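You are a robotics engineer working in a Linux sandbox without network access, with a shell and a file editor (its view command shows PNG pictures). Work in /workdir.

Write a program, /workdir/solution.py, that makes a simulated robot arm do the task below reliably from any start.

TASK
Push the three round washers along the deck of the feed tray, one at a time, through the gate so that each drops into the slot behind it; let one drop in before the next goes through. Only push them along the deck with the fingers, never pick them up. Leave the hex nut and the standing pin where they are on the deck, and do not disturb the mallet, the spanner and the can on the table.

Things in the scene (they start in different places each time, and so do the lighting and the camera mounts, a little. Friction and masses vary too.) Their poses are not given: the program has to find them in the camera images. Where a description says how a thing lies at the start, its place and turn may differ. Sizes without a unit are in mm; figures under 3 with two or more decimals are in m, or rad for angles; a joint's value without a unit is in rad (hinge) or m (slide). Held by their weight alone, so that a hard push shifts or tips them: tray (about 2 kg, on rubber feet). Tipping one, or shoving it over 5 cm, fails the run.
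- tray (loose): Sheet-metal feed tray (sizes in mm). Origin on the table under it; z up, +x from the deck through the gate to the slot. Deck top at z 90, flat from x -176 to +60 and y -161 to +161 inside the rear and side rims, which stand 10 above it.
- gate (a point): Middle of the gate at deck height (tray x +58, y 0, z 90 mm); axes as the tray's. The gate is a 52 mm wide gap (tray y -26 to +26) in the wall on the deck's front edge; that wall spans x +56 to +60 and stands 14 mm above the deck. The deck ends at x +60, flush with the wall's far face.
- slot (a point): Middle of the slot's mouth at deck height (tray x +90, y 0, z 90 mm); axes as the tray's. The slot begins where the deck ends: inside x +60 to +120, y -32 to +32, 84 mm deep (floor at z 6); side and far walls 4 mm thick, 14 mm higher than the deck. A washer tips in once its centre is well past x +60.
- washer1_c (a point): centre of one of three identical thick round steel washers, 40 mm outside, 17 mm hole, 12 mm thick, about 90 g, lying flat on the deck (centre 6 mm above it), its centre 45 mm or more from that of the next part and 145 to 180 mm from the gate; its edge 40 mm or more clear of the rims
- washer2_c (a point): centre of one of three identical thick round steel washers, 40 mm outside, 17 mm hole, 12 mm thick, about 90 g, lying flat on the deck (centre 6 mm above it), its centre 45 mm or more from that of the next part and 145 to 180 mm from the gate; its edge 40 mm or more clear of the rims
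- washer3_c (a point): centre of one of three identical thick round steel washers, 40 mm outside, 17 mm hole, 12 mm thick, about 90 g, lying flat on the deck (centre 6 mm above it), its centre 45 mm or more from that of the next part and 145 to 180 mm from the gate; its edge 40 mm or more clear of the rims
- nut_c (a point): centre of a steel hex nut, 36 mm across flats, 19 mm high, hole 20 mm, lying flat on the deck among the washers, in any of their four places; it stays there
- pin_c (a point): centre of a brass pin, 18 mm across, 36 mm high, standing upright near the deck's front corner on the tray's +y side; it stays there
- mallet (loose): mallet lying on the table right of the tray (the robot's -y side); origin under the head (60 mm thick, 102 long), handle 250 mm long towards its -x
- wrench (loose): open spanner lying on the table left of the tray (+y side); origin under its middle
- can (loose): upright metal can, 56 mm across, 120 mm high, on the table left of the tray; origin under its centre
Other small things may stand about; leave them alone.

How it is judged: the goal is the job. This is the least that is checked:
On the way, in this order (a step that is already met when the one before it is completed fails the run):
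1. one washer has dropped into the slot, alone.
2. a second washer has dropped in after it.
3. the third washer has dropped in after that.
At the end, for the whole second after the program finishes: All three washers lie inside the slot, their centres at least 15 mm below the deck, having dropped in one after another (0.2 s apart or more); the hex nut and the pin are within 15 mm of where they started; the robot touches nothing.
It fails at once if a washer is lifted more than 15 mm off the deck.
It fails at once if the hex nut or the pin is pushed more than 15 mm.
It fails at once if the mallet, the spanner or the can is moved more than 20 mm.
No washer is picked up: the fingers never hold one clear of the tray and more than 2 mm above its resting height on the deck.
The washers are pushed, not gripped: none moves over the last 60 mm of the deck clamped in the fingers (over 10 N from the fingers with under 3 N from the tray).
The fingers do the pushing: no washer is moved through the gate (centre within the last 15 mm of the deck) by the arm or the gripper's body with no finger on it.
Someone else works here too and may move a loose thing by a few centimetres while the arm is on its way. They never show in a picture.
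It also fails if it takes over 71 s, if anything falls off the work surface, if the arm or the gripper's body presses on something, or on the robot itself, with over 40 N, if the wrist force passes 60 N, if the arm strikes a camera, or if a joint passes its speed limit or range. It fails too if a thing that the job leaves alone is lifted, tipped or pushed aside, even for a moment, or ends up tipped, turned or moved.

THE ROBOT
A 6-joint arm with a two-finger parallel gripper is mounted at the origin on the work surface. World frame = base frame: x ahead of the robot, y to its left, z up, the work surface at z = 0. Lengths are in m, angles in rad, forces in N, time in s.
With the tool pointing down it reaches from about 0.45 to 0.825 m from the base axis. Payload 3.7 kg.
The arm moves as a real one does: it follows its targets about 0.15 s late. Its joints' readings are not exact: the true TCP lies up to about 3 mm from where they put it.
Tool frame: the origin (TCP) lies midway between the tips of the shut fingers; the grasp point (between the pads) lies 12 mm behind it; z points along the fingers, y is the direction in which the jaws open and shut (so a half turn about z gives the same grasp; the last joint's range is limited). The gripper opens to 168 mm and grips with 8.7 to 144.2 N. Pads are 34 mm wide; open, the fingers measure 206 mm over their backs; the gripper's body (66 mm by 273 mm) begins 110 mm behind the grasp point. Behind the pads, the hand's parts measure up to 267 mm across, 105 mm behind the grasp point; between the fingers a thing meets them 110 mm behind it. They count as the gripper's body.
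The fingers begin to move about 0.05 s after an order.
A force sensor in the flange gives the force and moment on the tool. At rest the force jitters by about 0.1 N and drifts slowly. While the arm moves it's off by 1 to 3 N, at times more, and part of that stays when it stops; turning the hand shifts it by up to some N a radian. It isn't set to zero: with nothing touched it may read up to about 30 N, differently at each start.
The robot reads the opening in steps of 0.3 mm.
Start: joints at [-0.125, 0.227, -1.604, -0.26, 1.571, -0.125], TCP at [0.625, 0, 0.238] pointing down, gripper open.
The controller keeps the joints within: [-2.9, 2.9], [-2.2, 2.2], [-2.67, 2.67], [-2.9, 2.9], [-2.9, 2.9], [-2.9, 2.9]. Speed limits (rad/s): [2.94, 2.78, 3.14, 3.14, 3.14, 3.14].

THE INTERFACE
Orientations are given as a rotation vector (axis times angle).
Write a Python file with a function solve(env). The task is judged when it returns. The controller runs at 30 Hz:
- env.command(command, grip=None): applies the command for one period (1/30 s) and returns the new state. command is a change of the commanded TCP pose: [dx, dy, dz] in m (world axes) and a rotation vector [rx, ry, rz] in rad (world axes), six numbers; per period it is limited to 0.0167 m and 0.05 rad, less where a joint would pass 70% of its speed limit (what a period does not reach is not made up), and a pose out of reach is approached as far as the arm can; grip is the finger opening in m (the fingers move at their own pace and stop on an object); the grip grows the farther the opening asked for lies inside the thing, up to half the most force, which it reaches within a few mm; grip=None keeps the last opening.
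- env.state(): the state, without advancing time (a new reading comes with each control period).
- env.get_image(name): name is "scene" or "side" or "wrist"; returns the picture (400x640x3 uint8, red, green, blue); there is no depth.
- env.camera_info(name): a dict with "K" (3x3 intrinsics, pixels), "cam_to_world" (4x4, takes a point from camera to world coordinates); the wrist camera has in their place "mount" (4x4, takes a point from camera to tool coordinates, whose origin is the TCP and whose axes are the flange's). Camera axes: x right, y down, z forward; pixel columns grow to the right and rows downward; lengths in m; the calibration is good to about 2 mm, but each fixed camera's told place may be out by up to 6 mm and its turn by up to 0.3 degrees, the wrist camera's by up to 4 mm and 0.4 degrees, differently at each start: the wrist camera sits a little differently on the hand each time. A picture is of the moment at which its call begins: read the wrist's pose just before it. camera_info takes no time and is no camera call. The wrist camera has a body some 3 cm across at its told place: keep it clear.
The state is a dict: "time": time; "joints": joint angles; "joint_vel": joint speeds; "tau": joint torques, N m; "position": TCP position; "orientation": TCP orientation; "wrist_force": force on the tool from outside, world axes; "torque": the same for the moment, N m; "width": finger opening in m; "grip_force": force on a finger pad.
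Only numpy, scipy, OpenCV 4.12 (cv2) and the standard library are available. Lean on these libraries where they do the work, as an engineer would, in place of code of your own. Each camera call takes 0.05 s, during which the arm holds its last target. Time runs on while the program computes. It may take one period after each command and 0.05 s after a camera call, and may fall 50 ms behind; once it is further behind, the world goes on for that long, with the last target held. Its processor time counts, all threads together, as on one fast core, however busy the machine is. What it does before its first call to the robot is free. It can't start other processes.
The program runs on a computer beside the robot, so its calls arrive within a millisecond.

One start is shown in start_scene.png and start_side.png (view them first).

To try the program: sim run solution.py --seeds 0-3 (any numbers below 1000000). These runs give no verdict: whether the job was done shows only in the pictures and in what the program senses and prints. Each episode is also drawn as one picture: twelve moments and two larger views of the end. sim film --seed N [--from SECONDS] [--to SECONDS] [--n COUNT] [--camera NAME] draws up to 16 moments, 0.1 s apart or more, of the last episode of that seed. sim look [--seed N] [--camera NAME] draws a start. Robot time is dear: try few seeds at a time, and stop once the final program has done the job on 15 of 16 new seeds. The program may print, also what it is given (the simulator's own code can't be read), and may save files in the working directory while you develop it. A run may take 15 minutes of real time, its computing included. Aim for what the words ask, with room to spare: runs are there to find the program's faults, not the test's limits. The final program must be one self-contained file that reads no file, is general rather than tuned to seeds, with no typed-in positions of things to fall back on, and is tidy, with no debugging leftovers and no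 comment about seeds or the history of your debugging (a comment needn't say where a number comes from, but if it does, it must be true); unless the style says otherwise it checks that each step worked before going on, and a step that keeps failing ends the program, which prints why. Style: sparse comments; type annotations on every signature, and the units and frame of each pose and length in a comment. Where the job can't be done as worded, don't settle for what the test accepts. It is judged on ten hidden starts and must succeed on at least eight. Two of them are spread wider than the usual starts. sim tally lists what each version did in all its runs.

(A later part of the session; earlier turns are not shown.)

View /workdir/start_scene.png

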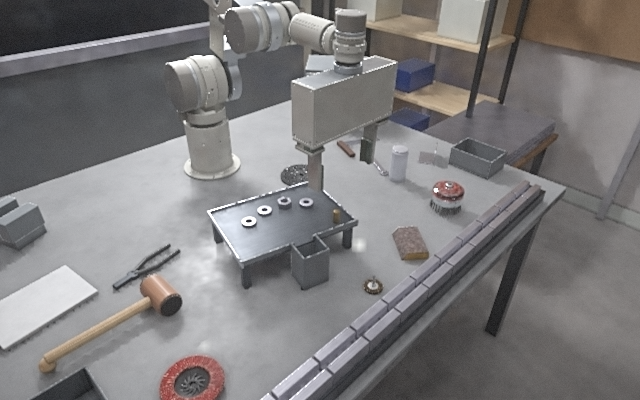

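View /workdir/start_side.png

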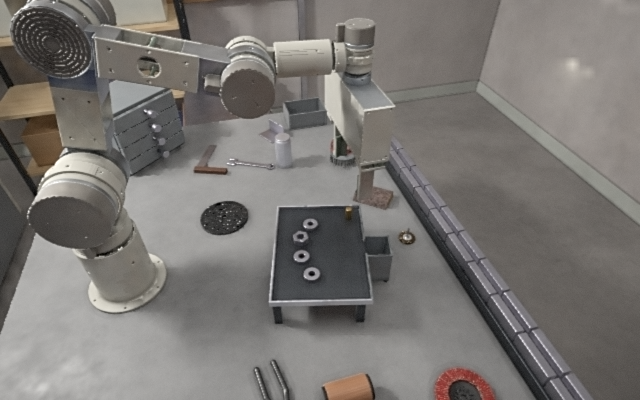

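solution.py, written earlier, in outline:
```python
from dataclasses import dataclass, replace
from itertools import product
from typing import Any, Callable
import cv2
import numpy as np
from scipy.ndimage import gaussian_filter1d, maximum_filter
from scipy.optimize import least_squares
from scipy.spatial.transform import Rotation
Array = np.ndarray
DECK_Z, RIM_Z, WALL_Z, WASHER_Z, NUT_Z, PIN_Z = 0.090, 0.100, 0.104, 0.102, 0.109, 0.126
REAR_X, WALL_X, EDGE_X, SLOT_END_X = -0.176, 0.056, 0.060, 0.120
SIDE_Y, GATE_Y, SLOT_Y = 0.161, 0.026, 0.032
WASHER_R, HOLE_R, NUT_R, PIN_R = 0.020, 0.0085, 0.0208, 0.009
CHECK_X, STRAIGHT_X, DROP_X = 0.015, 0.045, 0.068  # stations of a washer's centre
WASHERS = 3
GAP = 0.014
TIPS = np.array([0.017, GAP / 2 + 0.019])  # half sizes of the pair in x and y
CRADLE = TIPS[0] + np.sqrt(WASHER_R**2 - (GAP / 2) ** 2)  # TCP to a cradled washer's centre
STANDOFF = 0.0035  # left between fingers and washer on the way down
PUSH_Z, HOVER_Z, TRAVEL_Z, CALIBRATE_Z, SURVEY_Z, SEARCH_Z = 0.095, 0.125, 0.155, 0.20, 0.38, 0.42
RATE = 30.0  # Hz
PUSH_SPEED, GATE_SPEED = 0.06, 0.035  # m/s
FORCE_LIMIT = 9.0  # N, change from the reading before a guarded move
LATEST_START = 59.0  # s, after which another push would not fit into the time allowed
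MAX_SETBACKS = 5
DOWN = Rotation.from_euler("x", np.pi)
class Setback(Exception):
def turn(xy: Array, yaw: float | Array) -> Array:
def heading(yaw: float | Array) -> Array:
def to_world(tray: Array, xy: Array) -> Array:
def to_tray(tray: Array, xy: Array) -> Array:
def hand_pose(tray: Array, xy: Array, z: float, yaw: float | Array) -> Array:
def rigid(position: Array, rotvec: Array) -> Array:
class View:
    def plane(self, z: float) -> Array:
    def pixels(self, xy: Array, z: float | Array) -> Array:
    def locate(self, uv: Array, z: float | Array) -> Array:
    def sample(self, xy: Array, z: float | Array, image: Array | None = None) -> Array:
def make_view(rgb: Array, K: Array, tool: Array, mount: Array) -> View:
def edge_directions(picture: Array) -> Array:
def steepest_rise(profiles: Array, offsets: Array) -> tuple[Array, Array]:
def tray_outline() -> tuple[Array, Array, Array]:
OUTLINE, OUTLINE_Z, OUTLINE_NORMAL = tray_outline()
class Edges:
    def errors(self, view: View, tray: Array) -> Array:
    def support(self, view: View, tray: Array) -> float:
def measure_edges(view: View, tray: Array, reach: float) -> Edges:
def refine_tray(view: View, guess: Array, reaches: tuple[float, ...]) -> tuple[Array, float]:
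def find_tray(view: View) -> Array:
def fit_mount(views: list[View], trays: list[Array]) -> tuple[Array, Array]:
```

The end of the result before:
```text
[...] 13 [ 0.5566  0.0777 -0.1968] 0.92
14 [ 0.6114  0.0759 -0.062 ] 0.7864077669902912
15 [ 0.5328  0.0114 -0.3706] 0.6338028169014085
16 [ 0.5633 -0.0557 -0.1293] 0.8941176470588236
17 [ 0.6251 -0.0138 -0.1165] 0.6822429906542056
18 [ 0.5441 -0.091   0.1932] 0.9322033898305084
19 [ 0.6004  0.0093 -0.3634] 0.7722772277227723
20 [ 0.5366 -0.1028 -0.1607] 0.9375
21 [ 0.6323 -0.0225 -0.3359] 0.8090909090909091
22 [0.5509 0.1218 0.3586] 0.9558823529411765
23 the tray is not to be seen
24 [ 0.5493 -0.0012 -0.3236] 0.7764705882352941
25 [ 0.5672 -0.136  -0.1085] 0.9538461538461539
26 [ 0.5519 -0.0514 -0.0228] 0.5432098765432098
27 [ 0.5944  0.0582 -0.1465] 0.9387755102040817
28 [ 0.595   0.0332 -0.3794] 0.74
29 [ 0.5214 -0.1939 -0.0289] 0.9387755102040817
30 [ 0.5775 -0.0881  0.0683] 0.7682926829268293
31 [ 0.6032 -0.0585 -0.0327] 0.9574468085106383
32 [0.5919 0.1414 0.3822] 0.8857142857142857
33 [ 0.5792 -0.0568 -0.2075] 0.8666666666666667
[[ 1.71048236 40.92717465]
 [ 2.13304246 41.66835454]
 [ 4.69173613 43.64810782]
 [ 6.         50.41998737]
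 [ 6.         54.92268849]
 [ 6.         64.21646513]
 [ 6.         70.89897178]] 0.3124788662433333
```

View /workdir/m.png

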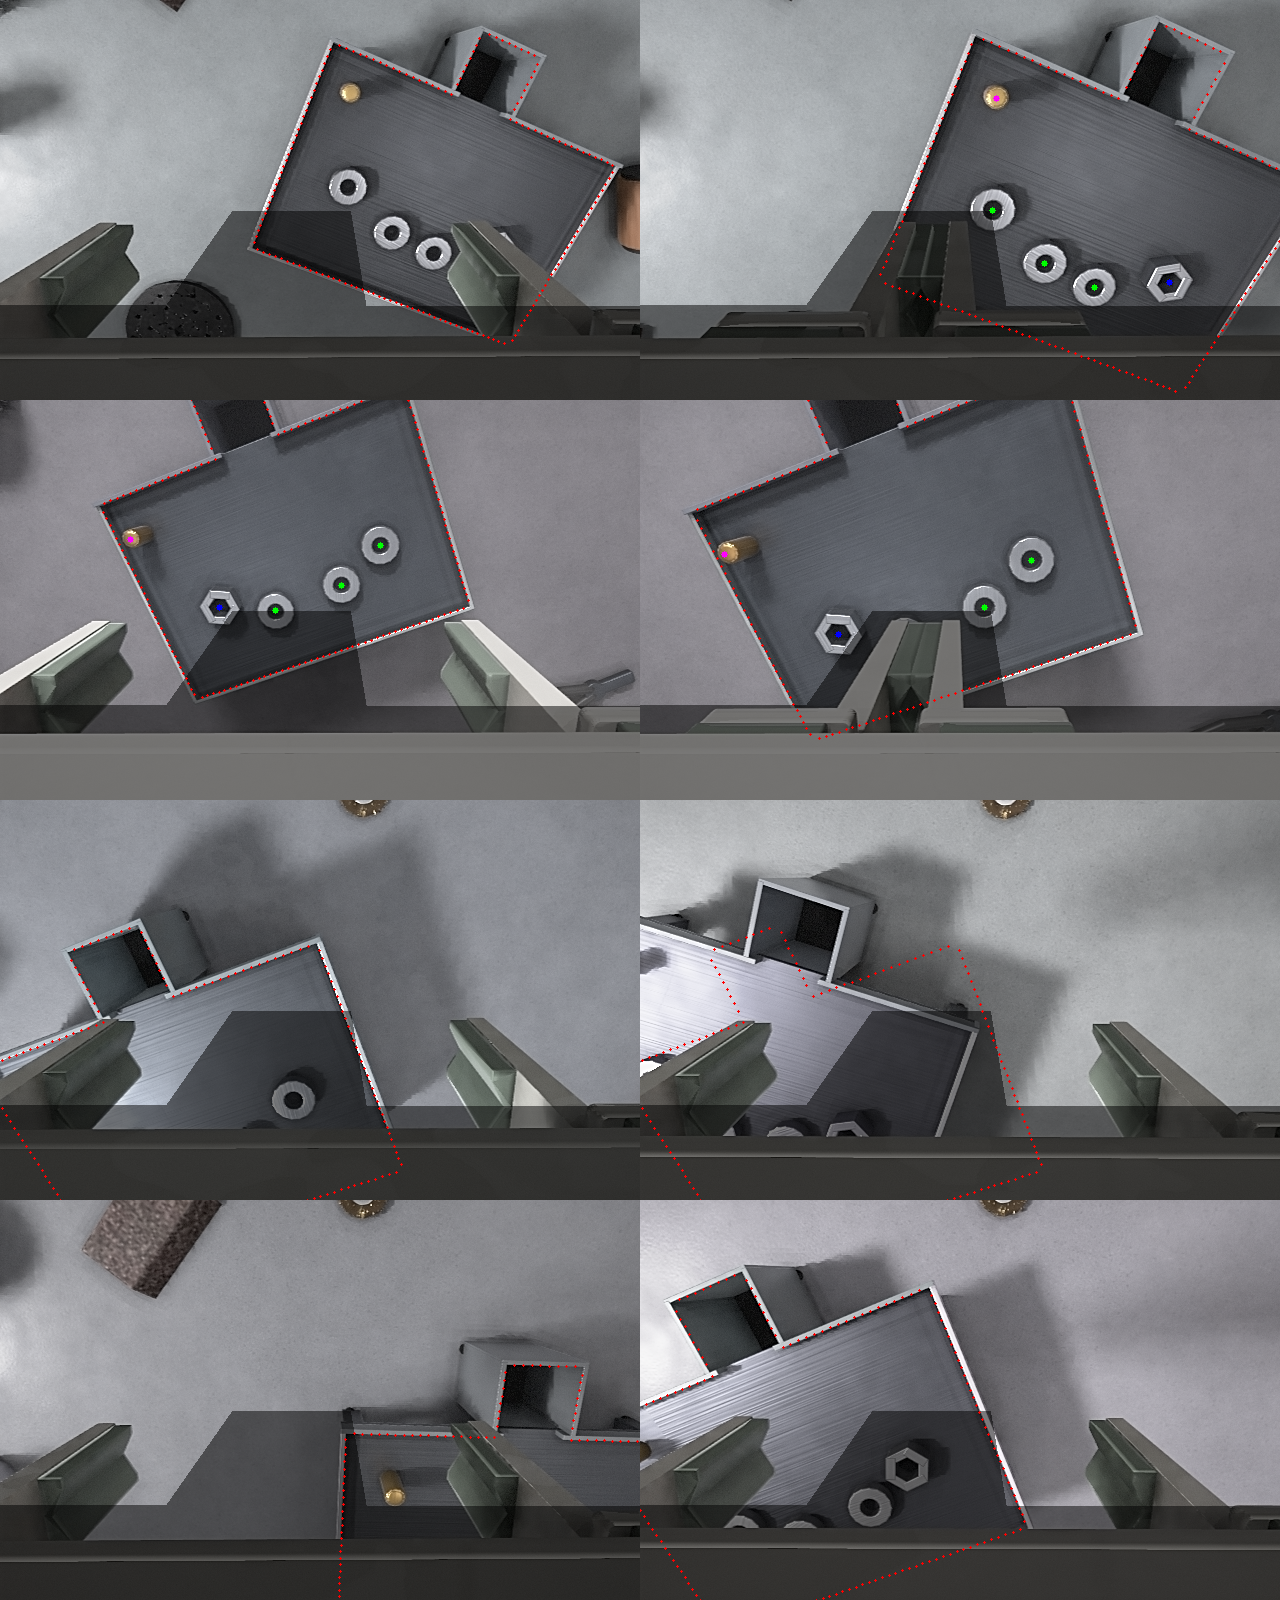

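```bash
cd /workdir; cat > tail.py <<'E'

import pickle, time as _t
_solve=solve
def solve(env):
    np.set_printoptions(precision=4,suppress=True,linewidth=200)
    log={'views':[],'states':[]}; G=globals()
    def wrap(n,f):
        o=G[n]
        def w(*a):
            r=o(*a); print(f"{env.state()['time']:5.1f} {n}",f(r,*a)); return r
        G[n]=w
    wrap('fit_mount',lambda r,v,t:((r[0]-v[0].mount)[:3,3]*1e3,r[1]))
    wrap('refine_tray',lambda r,v,g,x:(round(float(r[1]),2),(r[0]-g)*1e3))
    wrap('find_parts',lambda r,v,t:(np.array(r.washers).round(3).tolist(),r.nut,r.pin))
    wrap('choose_push',lambda r,l:(r.path[0],round(float(r.clearance),4),r.yaw[0].round(2)))
    wrap('find_washer',lambda r,v,e:((np.linalg.inv(v.tool)@np.r_[r,v.tool[2,3],1])[:3]*1e3).round(1)[:2].tolist()+[round(float(v.tool[2,3]),4)])
    ol=Robot.look; os_=Robot.step
    def look(s):
        t=env.state()['time']; v=ol(s); log['views'].append((t,v.rgb,v.K,v.tool,v.mount)); return v
    def step(s,p):
        r=os_(s,p); log['states'].append((np.array(p),r)); return r
    Robot.look=look; Robot.step=step
    try: _solve(env)
    finally:
        Robot.look=ol; Robot.step=os_
        n=f'd/r{int(_t.time()*100)}.pkl'; print(n); pickle.dump(log,open(n,'wb'))
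E
cat solution.py tail.py > dbg.py; time sim run dbg.py --seeds 0,23
```

```text
seed 0: ran (47.07 s, 0.28 s of it while the program computed)
  peaks (forces smoothed over 0.04 s; joint_speed as a share of its limit): {'wrist_N': 2.89, 'joint_speed': 0.35}
  printed:
      1.8 refine_tray (0.82, array([-0.9967, -1.3661, -7.2842]))
      3.8 refine_tray (0.89, array([2.7147, 0.2139, 1.1239]))
      5.9 refine_tray (0.79, array([ 1.0386, -3.2977, -0.7826]))
      5.9 fit_mount (array([ 3.7842, -4.4631,  0.8499]), array([ 0.5411, -0.1528, -0.3856]))
      7.5 refine_tray (0.98, array([-0.2132,  0.6399,  0.9343]))
      7.5 find_parts ([[-0.105, -0.027], [-0.101, 0.026], [-0.072, 0.09]], array([-0.0723, -0.0843]), array([0.018, 0.13 ]))
      7.6 choose_push (array([-0.0716,  0.0905]), 0.006, np.float64(-0.64))
      9.6 find_washer [39.9, 0.6, 0.1266]
     10.5 find_washer [39.5, -0.5, 0.1127]
     12.3 find_washer [35.1, -0.8, 0.095]
     12.9 find_washer [34.7, -1.8, 0.0948]
     13.4 find_washer [34.7, -1.9, 0.0949]
     14.0 find_washer [34.7, -1.7, 0.0949]
     14.6 find_washer [34.5, -1.6, 0.0947]
     14.9 refine_tray (1.0, array([ 0.2481, -0.3936,  0.3071]))
     14.9 find_washer [34.6, -1.4, 0.0948]
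     20.5 refine_tray (0.98, array([ 0.1186, -0.016 ,  0.6428]))
     20.5 find_parts ([[-0.105, -0.027], [-0.101, 0.026]], array([-0.0725, -0.0843]), array([0.02, 0.13]))
    Washer 1 has left the deck through the gate.
     20.5 choose_push (array([-0.1007,  0.0262]), 0.006, np.float64(0.02))
     22.4 find_washer [38.8, -0.0, 0.1267]
     23.3 find_washer [39.8, 0.2, 0.1129]
     25.2 find_washer [34.4, -1.8, 0.0948]
     25.8 find_washer [34.4, -1.6, 0.0942]
     26.3 find_washer [34.4, -1.6, 0.0948]
     26.9 find_washer [34.3, -1.6, 0.0948]
     27.6 refine_tray (0.94, array([ 0.2585, -0.9263,  0.1052]))
     27.6 find_washer [34.3, -1.5, 0.0948]
     33.1 refine_tray (0.99, array([-0.0263, -0.0216, -0.6771]))
     33.1 find_parts ([[-0.105, -0.027]], array([-0.0724, -0.0844]), array([0.018, 0.13 ]))
    Washer 2 has left the deck through the gate.
     33.1 choose_push (array([-0.1051, -0.0266]), 0.006, np.float64(0.07))
     35.0 find_washer [38.9, -0.2, 0.1267]
     36.0 find_washer [39.6, 0.1, 0.113]
     37.8 find_washer [34.9, -0.2, 0.0948]
     38.4 find_washer [34.6, -1.1, 0.0947]
     38.9 find_washer [34.6, -1.2, 0.0949]
     39.5 find_washer [34.5, -1.2, 0.0948]
     40.2 refine_tray (0.89, array([-0.0559, -0.7096,  0.6985]))
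     40.2 find_washer [34.3, -1.3, 0.0948]
     45.7 refine_tray (0.99, array([0.0092, 0.0053, 0.2618]))
     45.7 find_parts ([], array([-0.0724, -0.0843]), array([0.018, 0.13 ]))
    Washer 3 has left the deck through the gate.
    d/r179921641815.pkl
seed 23: ran (47.52 s, 0.35 s of it while the program computed)
  peaks (forces smoothed over 0.04 s; joint_speed as a share of its limit): {'wrist_N': 2.9, 'joint_speed': 0.38}
  printed:
      1.8 refine_tray (0.8, array([ 1.0526,  1.3266, -5.5206]))
      3.8 refine_tray (0.75, array([-0.2272, -0.5611,  3.1082]))
      5.9 refine_tray (0.72, array([-0.3597, -3.0021, -1.5042]))
      5.9 fit_mount (array([ 2.5839, -1.9619,  3.3165]), array([ 0.5827,  0.1478, -0.3099]))
      7.5 refine_tray (0.98, array([-1.2982,  1.0069,  0.6416]))
      7.5 find_parts ([[-0.102, -0.033], [-0.112, 0.032], [-0.076, 0.092]], array([-0.0744, -0.0852]), array([0.016, 0.132]))
      7.6 choose_push (array([-0.1025, -0.0333]), 0.006, np.float64(0.35))
      9.6 find_washer [39.7, 0.8, 0.1262]
     10.5 find_washer [39.6, -0.1, 0.113]
     12.3 find_washer [35.4, -0.7, 0.095]
     12.9 find_washer [35.4, -1.3, 0.0948]
     13.4 find_washer [35.5, -1.3, 0.0948]
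     14.0 find_washer [35.5, -1.3, 0.0948]
     14.7 refine_tray (1.0, array([ 0.8087, -0.6643, -0.6725]))
     14.7 find_washer [35.5, -1.3, 0.0947]
     20.2 refine_tray (0.98, array([ 0.138 , -0.0012,  0.1066]))
     20.2 find_parts ([[-0.112, 0.032], [-0.076, 0.092]], array([-0.0746, -0.0853]), array([0.016, 0.132]))
    Washer 1 has left the deck through the gate.
     20.2 choose_push (array([-0.0762,  0.0924]), 0.006, np.float64(-0.64))
     22.1 find_washer [41.3, 0.7, 0.1268]
     23.0 find_washer [39.3, -0.7, 0.1126]
     24.9 find_washer [35.8, -0.6, 0.0948]
     25.5 find_washer [35.7, -0.6, 0.0948]
     26.0 find_washer [35.7, -0.7, 0.0945]
     26.6 find_washer [35.8, -0.6, 0.0948]
     27.1 find_washer [35.5, -0.6, 0.0949]
     27.6 refine_tray (0.92, array([ 0.909,  0.241, -0.68 ]))
     27.6 find_washer [35.5, -0.1, 0.095]
     33.1 refine_tray (0.98, array([ 0.0469, -0.012 ,  0.237 ]))
     33.1 find_parts ([[-0.112, 0.032]], array([-0.0746, -0.0853]), array([0.016, 0.132]))
    Washer 2 has left the deck through the gate.
     33.1 choose_push (array([-0.1118,  0.0318]), 0.006, np.float64(-1.01))
     35.0 find_washer [41.2, 0.1, 0.1267]
     36.0 find_washer [39.4, -0.7, 0.1127]
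     37.9 find_washer [35.3, -0.3, 0.0938]
     38.4 find_washer [35.1, -0.3, 0.0944]
     39.0 find_washer [35.0, -0.3, 0.0946]
     39.5 find_washer [35.0, -0.4, 0.0946]
     40.1 find_washer [35.0, -0.4, 0.0948]
     40.7 refine_tray (1.0, array([ 0.8583,  0.3255, -0.9805]))
     40.7 find_washer [34.9, -0.4, 0.0948]
     46.1 refine_tray (0.99, array([ 0.0131, -0.067 , -0.3617]))
     46.1 find_parts ([], array([-0.0746, -0.0852]), array([0.016, 0.132]))
    Washer 3 has left the deck through the gate.
    d/r179921641654.pkl
seed 0 drawn, picture: /workdir/pics/film_4_0.png
seed 23 drawn, picture: /workdir/pics/film_4_23.png
2 run

real	3m23.216s
user	0m0.061s
sys	0m0.030s
```

View /workdir/pics/film_4_0.png

```bash
cd /workdir; cat > v.py <<'E'
import sys,pickle,cv2,numpy as np
L=pickle.load(open(sys.argv[1],'rb'))
V=L['views']; idx=[int(a) for a in sys.argv[2:]]
I=[cv2.putText(V[i][1][...,::-1].copy(),f'{V[i][0]:.1f}',(5,390),0,.8,(0,0,255),2) for i in idx]
cv2.imwrite('m.png',np.vstack([np.hstack(I[i:i+3]) for i in range(0,len(I),3)]))
E
python3 v.py d/r179921641654.pkl 0 1 2 3 4 5 7 10 11 -3 -2 -1; python3 -c "
import pickle,numpy as np
np.set_printoptions(precision=2,suppress=True,linewidth=200)
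L=pickle.load(open('d/r179921641815.pkl','rb'))
for p,s in L['states']:
  if 8.8<s['time']<20.5 and int(s['time']*30)%4==0: print(round(s['time'],2),p[:3]*1e3,(s['position']-p[:3])*1e3,s['wrist_force'],abs(s['joint_vel']).max().round(3),s['joints'][2].round(2))
"
```

View /workdir/m.png

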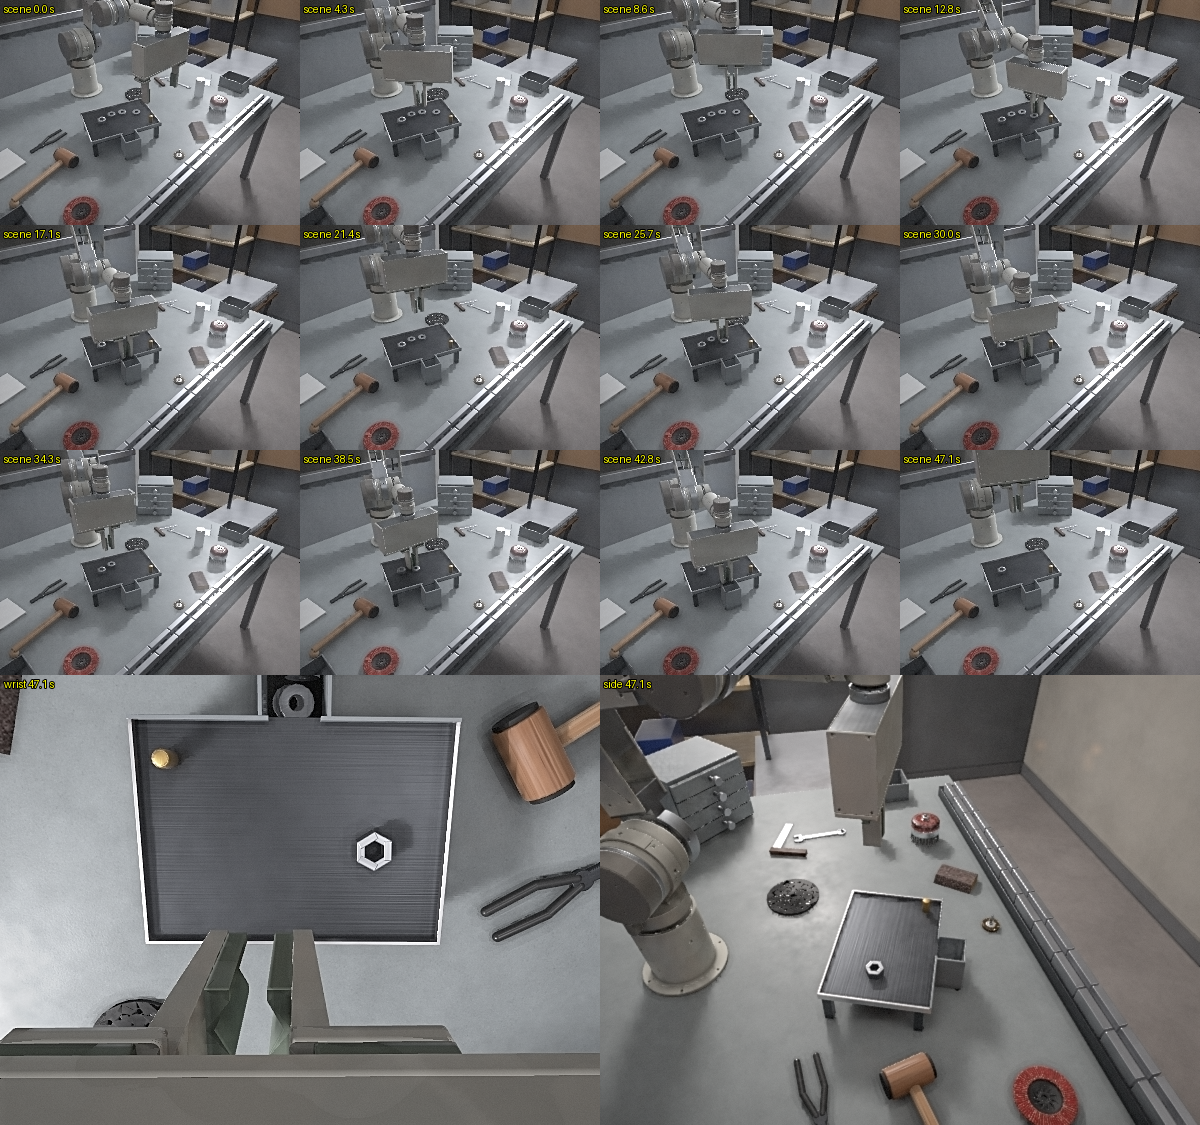

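```text
8.83 [488.02  -8.81 144.23] [-0.61 -9.39 34.62] [ 9.11 -0.5  -7.26] 0.855 -2.17
9.07 [488.21  -7.86 125.02] [-1.41  0.52  6.35] [ 9.04 -2.36 -9.42] 0.369 -2.24
9.2 [488.21  -7.86 125.  ] [-0.97  0.67  0.08] [ 9.58 -1.95 -8.03] 0.099 -2.25
9.23 [488.21  -7.86 125.  ] [-0.32  0.56  0.53] [ 9.12 -1.45 -7.16] 0.074 -2.25
9.47 [488.21  -7.86 125.  ] [0.81 0.35 1.63] [ 9.91 -1.72 -7.65] 0.006 -2.26
9.62 [488.99  -7.51 126.57] [-0.08  0.02 -0.1 ] [10.06 -1.82 -7.33] 0.005 -2.26
9.75 [488.97  -7.59 125.31] [-0.76  0.23  0.1 ] [ 9.41 -2.5  -7.68] 0.019 -2.26
9.88 [488.92  -7.97 119.96] [-0.22  0.44  4.29] [ 9.42 -2.23 -6.54] 0.105 -2.25
10.02 [488.87  -8.31 114.99] [0.24 0.29 4.83] [ 8.54 -1.26 -7.4 ] 0.152 -2.26
10.15 [488.86  -8.38 114.01] [-1.06  0.11 -0.24] [10.27 -1.12 -7.82] 0.081 -2.27
10.28 [488.86  -8.38 114.  ] [-0.92 -0.08 -1.52] [10.  -2.1 -7.7] 0.023 -2.27
10.42 [488.86  -8.38 114.  ] [-0.54 -0.15 -1.26] [ 9.36 -1.82 -6.7 ] 0.004 -2.27
10.67 [488.33  -8.52 112.1 ] [-0.14 -0.03  0.47] [ 9.99 -1.72 -6.73] 0.021 -2.27
10.8 [488.42  -8.5  109.4 ] [ 0.22 -0.17  3.23] [ 9.37 -1.61 -6.49] 0.058 -2.28
10.83 [488.44  -8.49 108.58] [ 0.37 -0.21  3.85] [ 9.37 -1.61 -6.  ] 0.068 -2.28
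11.07 [488.62  -8.45 102.75] [-0.19 -0.2   3.59] [ 9.34 -1.47 -7.56] 0.099 -2.28
11.2 [488.72  -8.42  99.42] [-0.26 -0.22  3.42] [ 9.18 -1.26 -7.83] 0.103 -2.29
11.23 [488.75  -8.41  98.59] [-0.24 -0.24  3.44] [ 9.29 -1.27 -7.48] 0.101 -2.29
11.47 [488.86  -8.38  95.06] [-0.25 -0.29  1.53] [ 9.17 -1.61 -8.18] 0.068 -2.29
11.6 [488.86  -8.38  95.  ] [-0.31 -0.28  0.07] [ 9.43 -1.21 -7.19] 0.021 -2.3
11.63 [488.86  -8.38  95.  ] [-0.24 -0.29  0.03] [ 9.29 -1.46 -6.67] 0.015 -2.3
11.87 [488.9   -8.74  95.21] [-0.01  0.02 -0.  ] [ 9.72 -1.74 -6.93] 0.001 -2.3
12.0 [489.82  -9.94  95.14] [-0.92  1.33  0.04] [10.2  -1.51 -7.08] 0.004 -2.3
12.03 [490.58 -10.85  95.1 ] [-1.72  2.26 -0.01] [10.24 -1.87 -7.34] 0.01 -2.3
12.27 [499.85 -20.24  95.  ] [-5.75  6.71  0.03] [ 8.04 -1.27 -7.85] 0.354 -2.28
12.42 [503.6  -24.91  95.  ] [-4.23  5.38 -0.59] [ 8.85 -1.84 -7.87] 0.268 -2.26
12.55 [507.86 -31.66  95.  ] [-4.76  7.45 -0.47] [ 9.7  -1.69 -6.82] 0.277 -2.25
12.68 [511.39 -38.82  95.  ] [-3.91  8.04 -0.09] [ 9.55 -3.43 -7.64] 0.188 -2.23
12.82 [514.32 -46.26  95.  ] [-3.32  8.21 -0.21] [ 9.78 -3.39 -7.28] 0.096 -2.22
13.07 [517.86 -57.72  95.  ] [-2.44  7.89 -0.2 ] [10.68 -2.44 -7.01] 0.076 -2.2
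13.2 [519.81 -65.47  95.  ] [-2.13  8.7  -0.01] [10.02 -3.55 -7.22] 0.146 -2.19
13.23 [520.26 -67.42  95.  ] [-2.06  8.71 -0.02] [10.   -3.27 -7.68] 0.166 -2.19
13.48 [522.7  -79.17  95.  ] [-1.21  5.9  -0.17] [ 9.47 -3.14 -7.11] 0.214 -2.17
13.62 [524.18 -87.03  95.  ] [-1.6   8.12 -0.2 ] [ 9.59 -2.57 -8.33] 0.324 -2.17
13.75 [525.62 -94.9   95.  ] [-1.58  8.92 -0.07] [10.14 -1.99 -7.56] 0.433 -2.16
13.88 [ 527.11 -102.76   95.  ] [-1.64  8.92 -0.11] [ 9.43 -1.56 -7.58] 0.524 -2.15
14.03 [ 528.31 -108.64   95.  ] [-1.2   6.12 -0.12] [ 9.22 -1.16 -6.79] 0.438 -2.14
14.27 [ 531.49 -121.6    95.  ] [-1.95  8.14 -0.04] [ 8.38 -1.21 -7.85] 0.669 -2.13
14.4 [ 532.29 -124.41   95.  ] [-1.1   4.14 -0.16] [ 9.75 -1.5  -7.08] 0.482 -2.12
14.43 [ 532.32 -124.5    95.  ] [-0.84  2.98 -0.23] [ 8.97 -0.77 -8.2 ] 0.386 -2.11
14.68 [ 532.33 -124.54   95.  ] [-0.19  0.54 -0.25] [ 8.39  0.82 -8.47] 0.028 -2.11
14.82 [ 532.33 -124.54   95.  ] [-0.11  0.51 -0.18] [ 8.49  0.44 -8.26] 0.005 -2.11
15.07 [ 532.48 -124.88   94.83] [-0.22  0.84  0.03] [ 8.48  0.38 -8.05] 0.03 -2.11
15.2 [ 533.64 -128.48   94.86] [-0.98  3.62  0.11] [ 8.26  0.42 -7.08] 0.216 -2.11
15.23 [ 534.01 -129.57   94.87] [-1.05  4.04  0.2 ] [ 8.89  0.85 -7.81] 0.269 -2.11
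15.47 [ 536.91 -137.2    94.93] [-1.49  4.49  0.19] [ 7.34  1.54 -7.49] 0.416 -2.09
15.6 [ 538.83 -141.46   94.97] [-1.73  4.39  0.17] [ 7.73  1.29 -6.79] 0.427 -2.08
15.63 [ 539.34 -142.5    94.98] [-1.79  4.35  0.17] [ 8.33  2.04 -7.74] 0.43 -2.08
15.87 [ 543.55 -149.48   95.  ] [-2.4   4.01  0.19] [ 7.09  3.47 -7.46] 0.448 -2.06
16.0 [ 546.39 -153.18   95.  ] [-2.74  3.77  0.19] [ 6.32  2.6  -6.58] 0.451 -2.05
16.03 [ 547.15 -154.06   95.  ] [-2.83  3.7   0.19] [ 7.24  2.63 -7.09] 0.447 -2.05
16.27 [ 553.45 -159.1    95.  ] [-3.77  2.63  0.21] [ 5.7   2.85 -6.94] 0.302 -2.02
16.43 [ 558.77 -161.45   95.  ] [-4.37  1.81  0.14] [ 5.19  2.61 -6.87] 0.119 -2.01
16.67 [ 566.34 -164.51   95.  ] [-4.58  1.58  0.02] [ 5.02  3.78 -7.21] 0.123 -1.98
16.8 [ 570.38 -166.15   95.  ] [-4.36  1.34  0.01] [ 5.68  3.38 -7.47] 0.122 -1.96
16.83 [ 571.12 -166.45   95.  ] [-4.05  1.17  0.02] [ 5.43  3.69 -6.87] 0.119 -1.96
17.07 [ 572.26 -166.91   95.  ] [-0.69 -0.31 -0.31] [ 5.74  3.21 -6.99] 0.023 -1.94
17.2 [ 572.26 -166.91   95.  ] [-0.19 -0.3  -0.04] [ 5.52  3.19 -7.14] 0.006 -1.94
17.23 [ 572.26 -166.91   95.  ] [-0.13 -0.27  0.01] [ 5.25  2.95 -6.87] 0.004 -1.94
17.47 [ 572.18 -167.15   95.04] [0.12 0.02 0.12] [ 5.36  2.19 -7.49] 0.003 -1.94
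17.6 [ 572.25 -167.11   95.23] [ 0.07 -0.03 -0.03] [ 5.06  2.18 -8.13] 0.005 -1.94
17.63 [ 572.13 -167.06   95.37] [ 0.19 -0.08 -0.17] [ 5.18  2.58 -8.15] 0.005 -1.94
17.87 [ 570.48 -166.39  106.54] [ 0.31 -0.07 -9.85] [ 5.92  2.91 -8.67] 0.126 -1.94
18.0 [ 570.46 -166.38  117.05] [ -0.59   0.33 -12.01] [ 5.25  4.14 -8.06] 0.213 -1.93
18.03 [ 570.46 -166.38  119.42] [ -0.31   0.21 -11.33] [ 5.71  3.29 -7.  ] 0.22 -1.93
18.27 [ 570.46 -166.38  125.  ] [ 0.84 -0.3  -0.79] [ 5.9   3.14 -7.14] 0.087 -1.91
18.4 [ 570.46 -166.38  125.  ] [ 0.14  0.01 -0.18] [ 6.25  2.58 -7.74] 0.024 -1.91
18.43 [ 570.46 -166.38  125.  ] [-0.03  0.09 -0.32] [ 5.58  2.48 -7.2 ] 0.015 -1.91
18.67 [ 570.29 -166.24  127.66] [ 0.   -0.   -3.05] [ 5.88  2.71 -7.11] 0.01 -1.91
18.8 [ 568.59 -165.25  149.47] [  0.32  -0.38 -22.33] [  5.65   3.35 -10.27] 0.291 -1.91
18.83 [ 567.01 -164.33  157.05] [  1.4   -1.08 -27.08] [  5.98   3.89 -10.42] 0.385 -1.9
19.07 [ 545.58 -151.91  209.18] [ 13.32  -8.44 -33.15] [ 4.71  2.29 -7.59] 0.636 -1.87
19.2 [ 532.13 -144.11  238.66] [ 14.82  -9.12 -31.5 ] [ 6.12  3.13 -6.42] 0.672 -1.86
19.23 [ 528.76 -142.16  246.03] [ 14.94  -9.16 -31.29] [ 4.31  3.61 -7.09] 0.68 -1.86
19.47 [ 505.22 -128.52  297.63] [ 15.11  -9.17 -31.  ] [ 5.06  3.08 -7.85] 0.716 -1.82
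19.6 [ 491.76 -120.72  327.11] [ 15.11  -9.16 -30.96] [ 6.41  3.33 -8.45] 0.729 -1.78
19.63 [ 488.4  -118.77  334.49] [ 15.1   -9.15 -30.95] [ 5.38  4.3  -7.61] 0.731 -1.77
19.87 [ 469.11 -107.58  376.77] [ 11.41  -6.95 -22.13] [ 4.62  2.39 -7.76] 0.643 -1.68
20.0 [ 467.64 -106.73  379.99] [ 4.43 -2.72 -4.28] [ 4.97  4.45 -5.78] 0.287 -1.64
20.03 [ 467.63 -106.73  380.  ] [ 3.26 -2.03 -1.73] [ 4.66  3.72 -5.1 ] 0.208 -1.63
20.27 [ 467.63 -106.73  380.  ] [-0.   -0.36 -0.66] [ 5.98  2.91 -8.24] 0.013 -1.63
20.4 [ 467.63 -106.73  380.  ] [ 0.01 -0.29 -0.43] [ 5.77  2.33 -7.7 ] 0.005 -1.62
20.43 [ 467.63 -106.73  380.  ] [ 0.04 -0.27 -0.37] [ 6.56  2.24 -7.88] 0.004 -1.62
```

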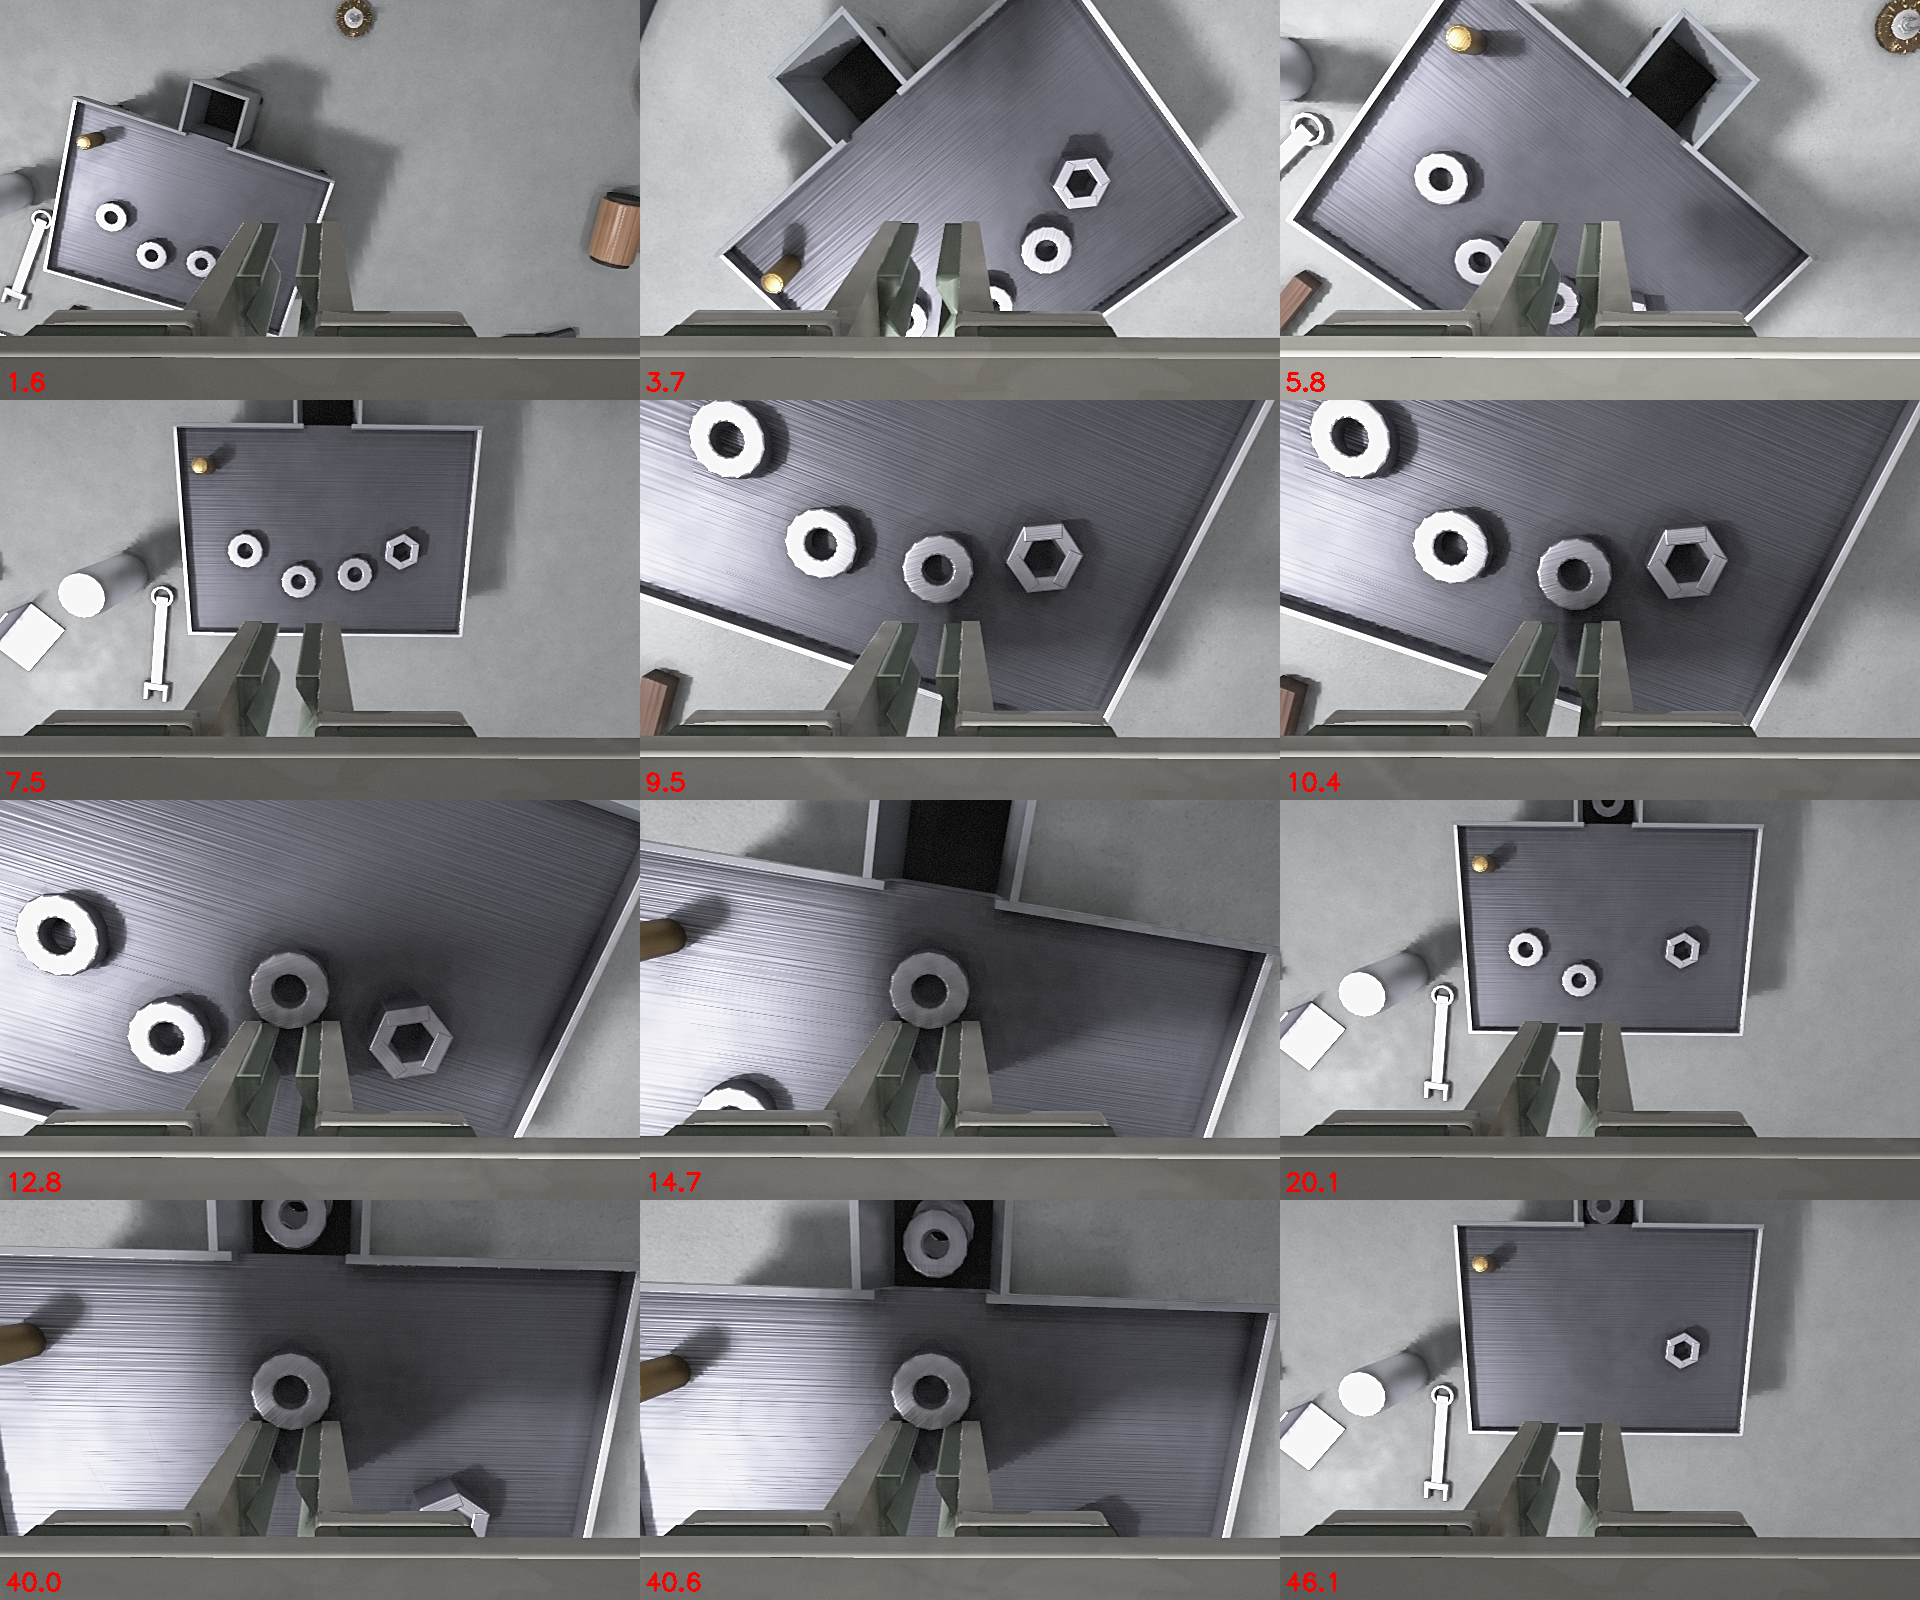

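```bash
cd /workdir; cat > t3.py <<'E'
import sys,pickle,glob,numpy as np, solution as S
np.set_printoptions(precision=2,suppress=True,linewidth=200)
for f in (sys.argv[1:] or sorted(glob.glob('d/r*'))):
    L=pickle.load(open(f,'rb')); J=np.array([s['joints'] for p,s in L['states']]); P=np.array([s['position'] for p,s in L['states']])
    sup=[]
    for t,rgb,K,tool,m in L['views']:
        if tool[2,3]<.13:
            v=S.make_view(rgb,K,tool,m); sup.append(S.fit_ring(v,(tool@(S.CRADLE+(.0035 if tool[2,3]>.1 else 0),0,0,1))[:2],.102).support)
    print(f,'j3',J[:,2].min().round(2),'j6',abs(J[:,5]).max().round(2),'rmin',np.hypot(*P[:,:2].T).min().round(3),'zmin',P[:,2].min().round(4),'sup',np.sort(sup)[:5])
E
python3 t3.py; python3 -c "
import solution as S,numpy as np
for x in (-.05,-.02,0,.015,.03,.045,.058,.063):
  print(x,[ (round(float(p.clearance*1e3),1),round(float(abs(p.yaw).max()),1)) for p in (S.plan_push(np.array([x,y]),[]) for y in (0,.002,.005,.01,.03,.06))])
"
```

```text
d/r179921641654.pkl j3 -2.39 j6 1.66 rmin 0.457 zmin 0.0938 sup [0.94 0.96 0.98 0.99 1.  ]
d/r179921641815.pkl j3 -2.51 j6 1.03 rmin 0.414 zmin 0.0938 sup [0.97 0.98 0.98 1.   1.  ]
-0.05 [(6.0, 0.0), (6.0, 0.0), (6.0, 0.1), (6.0, 0.2), (6.0, 0.5), (6.0, 0.9)]
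-0.02 [(6.0, 0.0), (6.0, 0.0), (6.0, 0.1), (6.0, 0.3), (6.0, 0.7), (6.0, 1.1)]
0 [(6.0, 0.0), (6.0, 0.1), (6.0, 0.1), (6.0, 0.3), (6.0, 0.9), (6.0, 1.4)]
0.015 [(6.0, 0.0), (6.0, 0.1), (6.0, 0.3), (6.0, 0.5), (6.0, 1.2), (6.0, 1.7)]
0.03 [(6.0, 0.0), (6.0, 0.2), (6.0, 0.4), (6.0, 0.9), (5.7, 1.3), (4.4, 1.4)]
0.045 [(6.0, 0.0), (6.0, 0.3), (3.7, 0.7), (-0.6, 0.8), (-9.3, 1.3), (-11.0, 1.4)]
0.058 [(6.0, 0.0), (4.0, 0.4), (0.6, 0.5), (-10.4, 0.8), (-22.3, 1.3), (-24.2, 1.4)]
0.063 [(6.0, 0.0), (-0.9, 0.4), (-15.5, 0.9), (-24.4, 1.2), (-29.6, 1.4), (-29.9, 1.5)]
```

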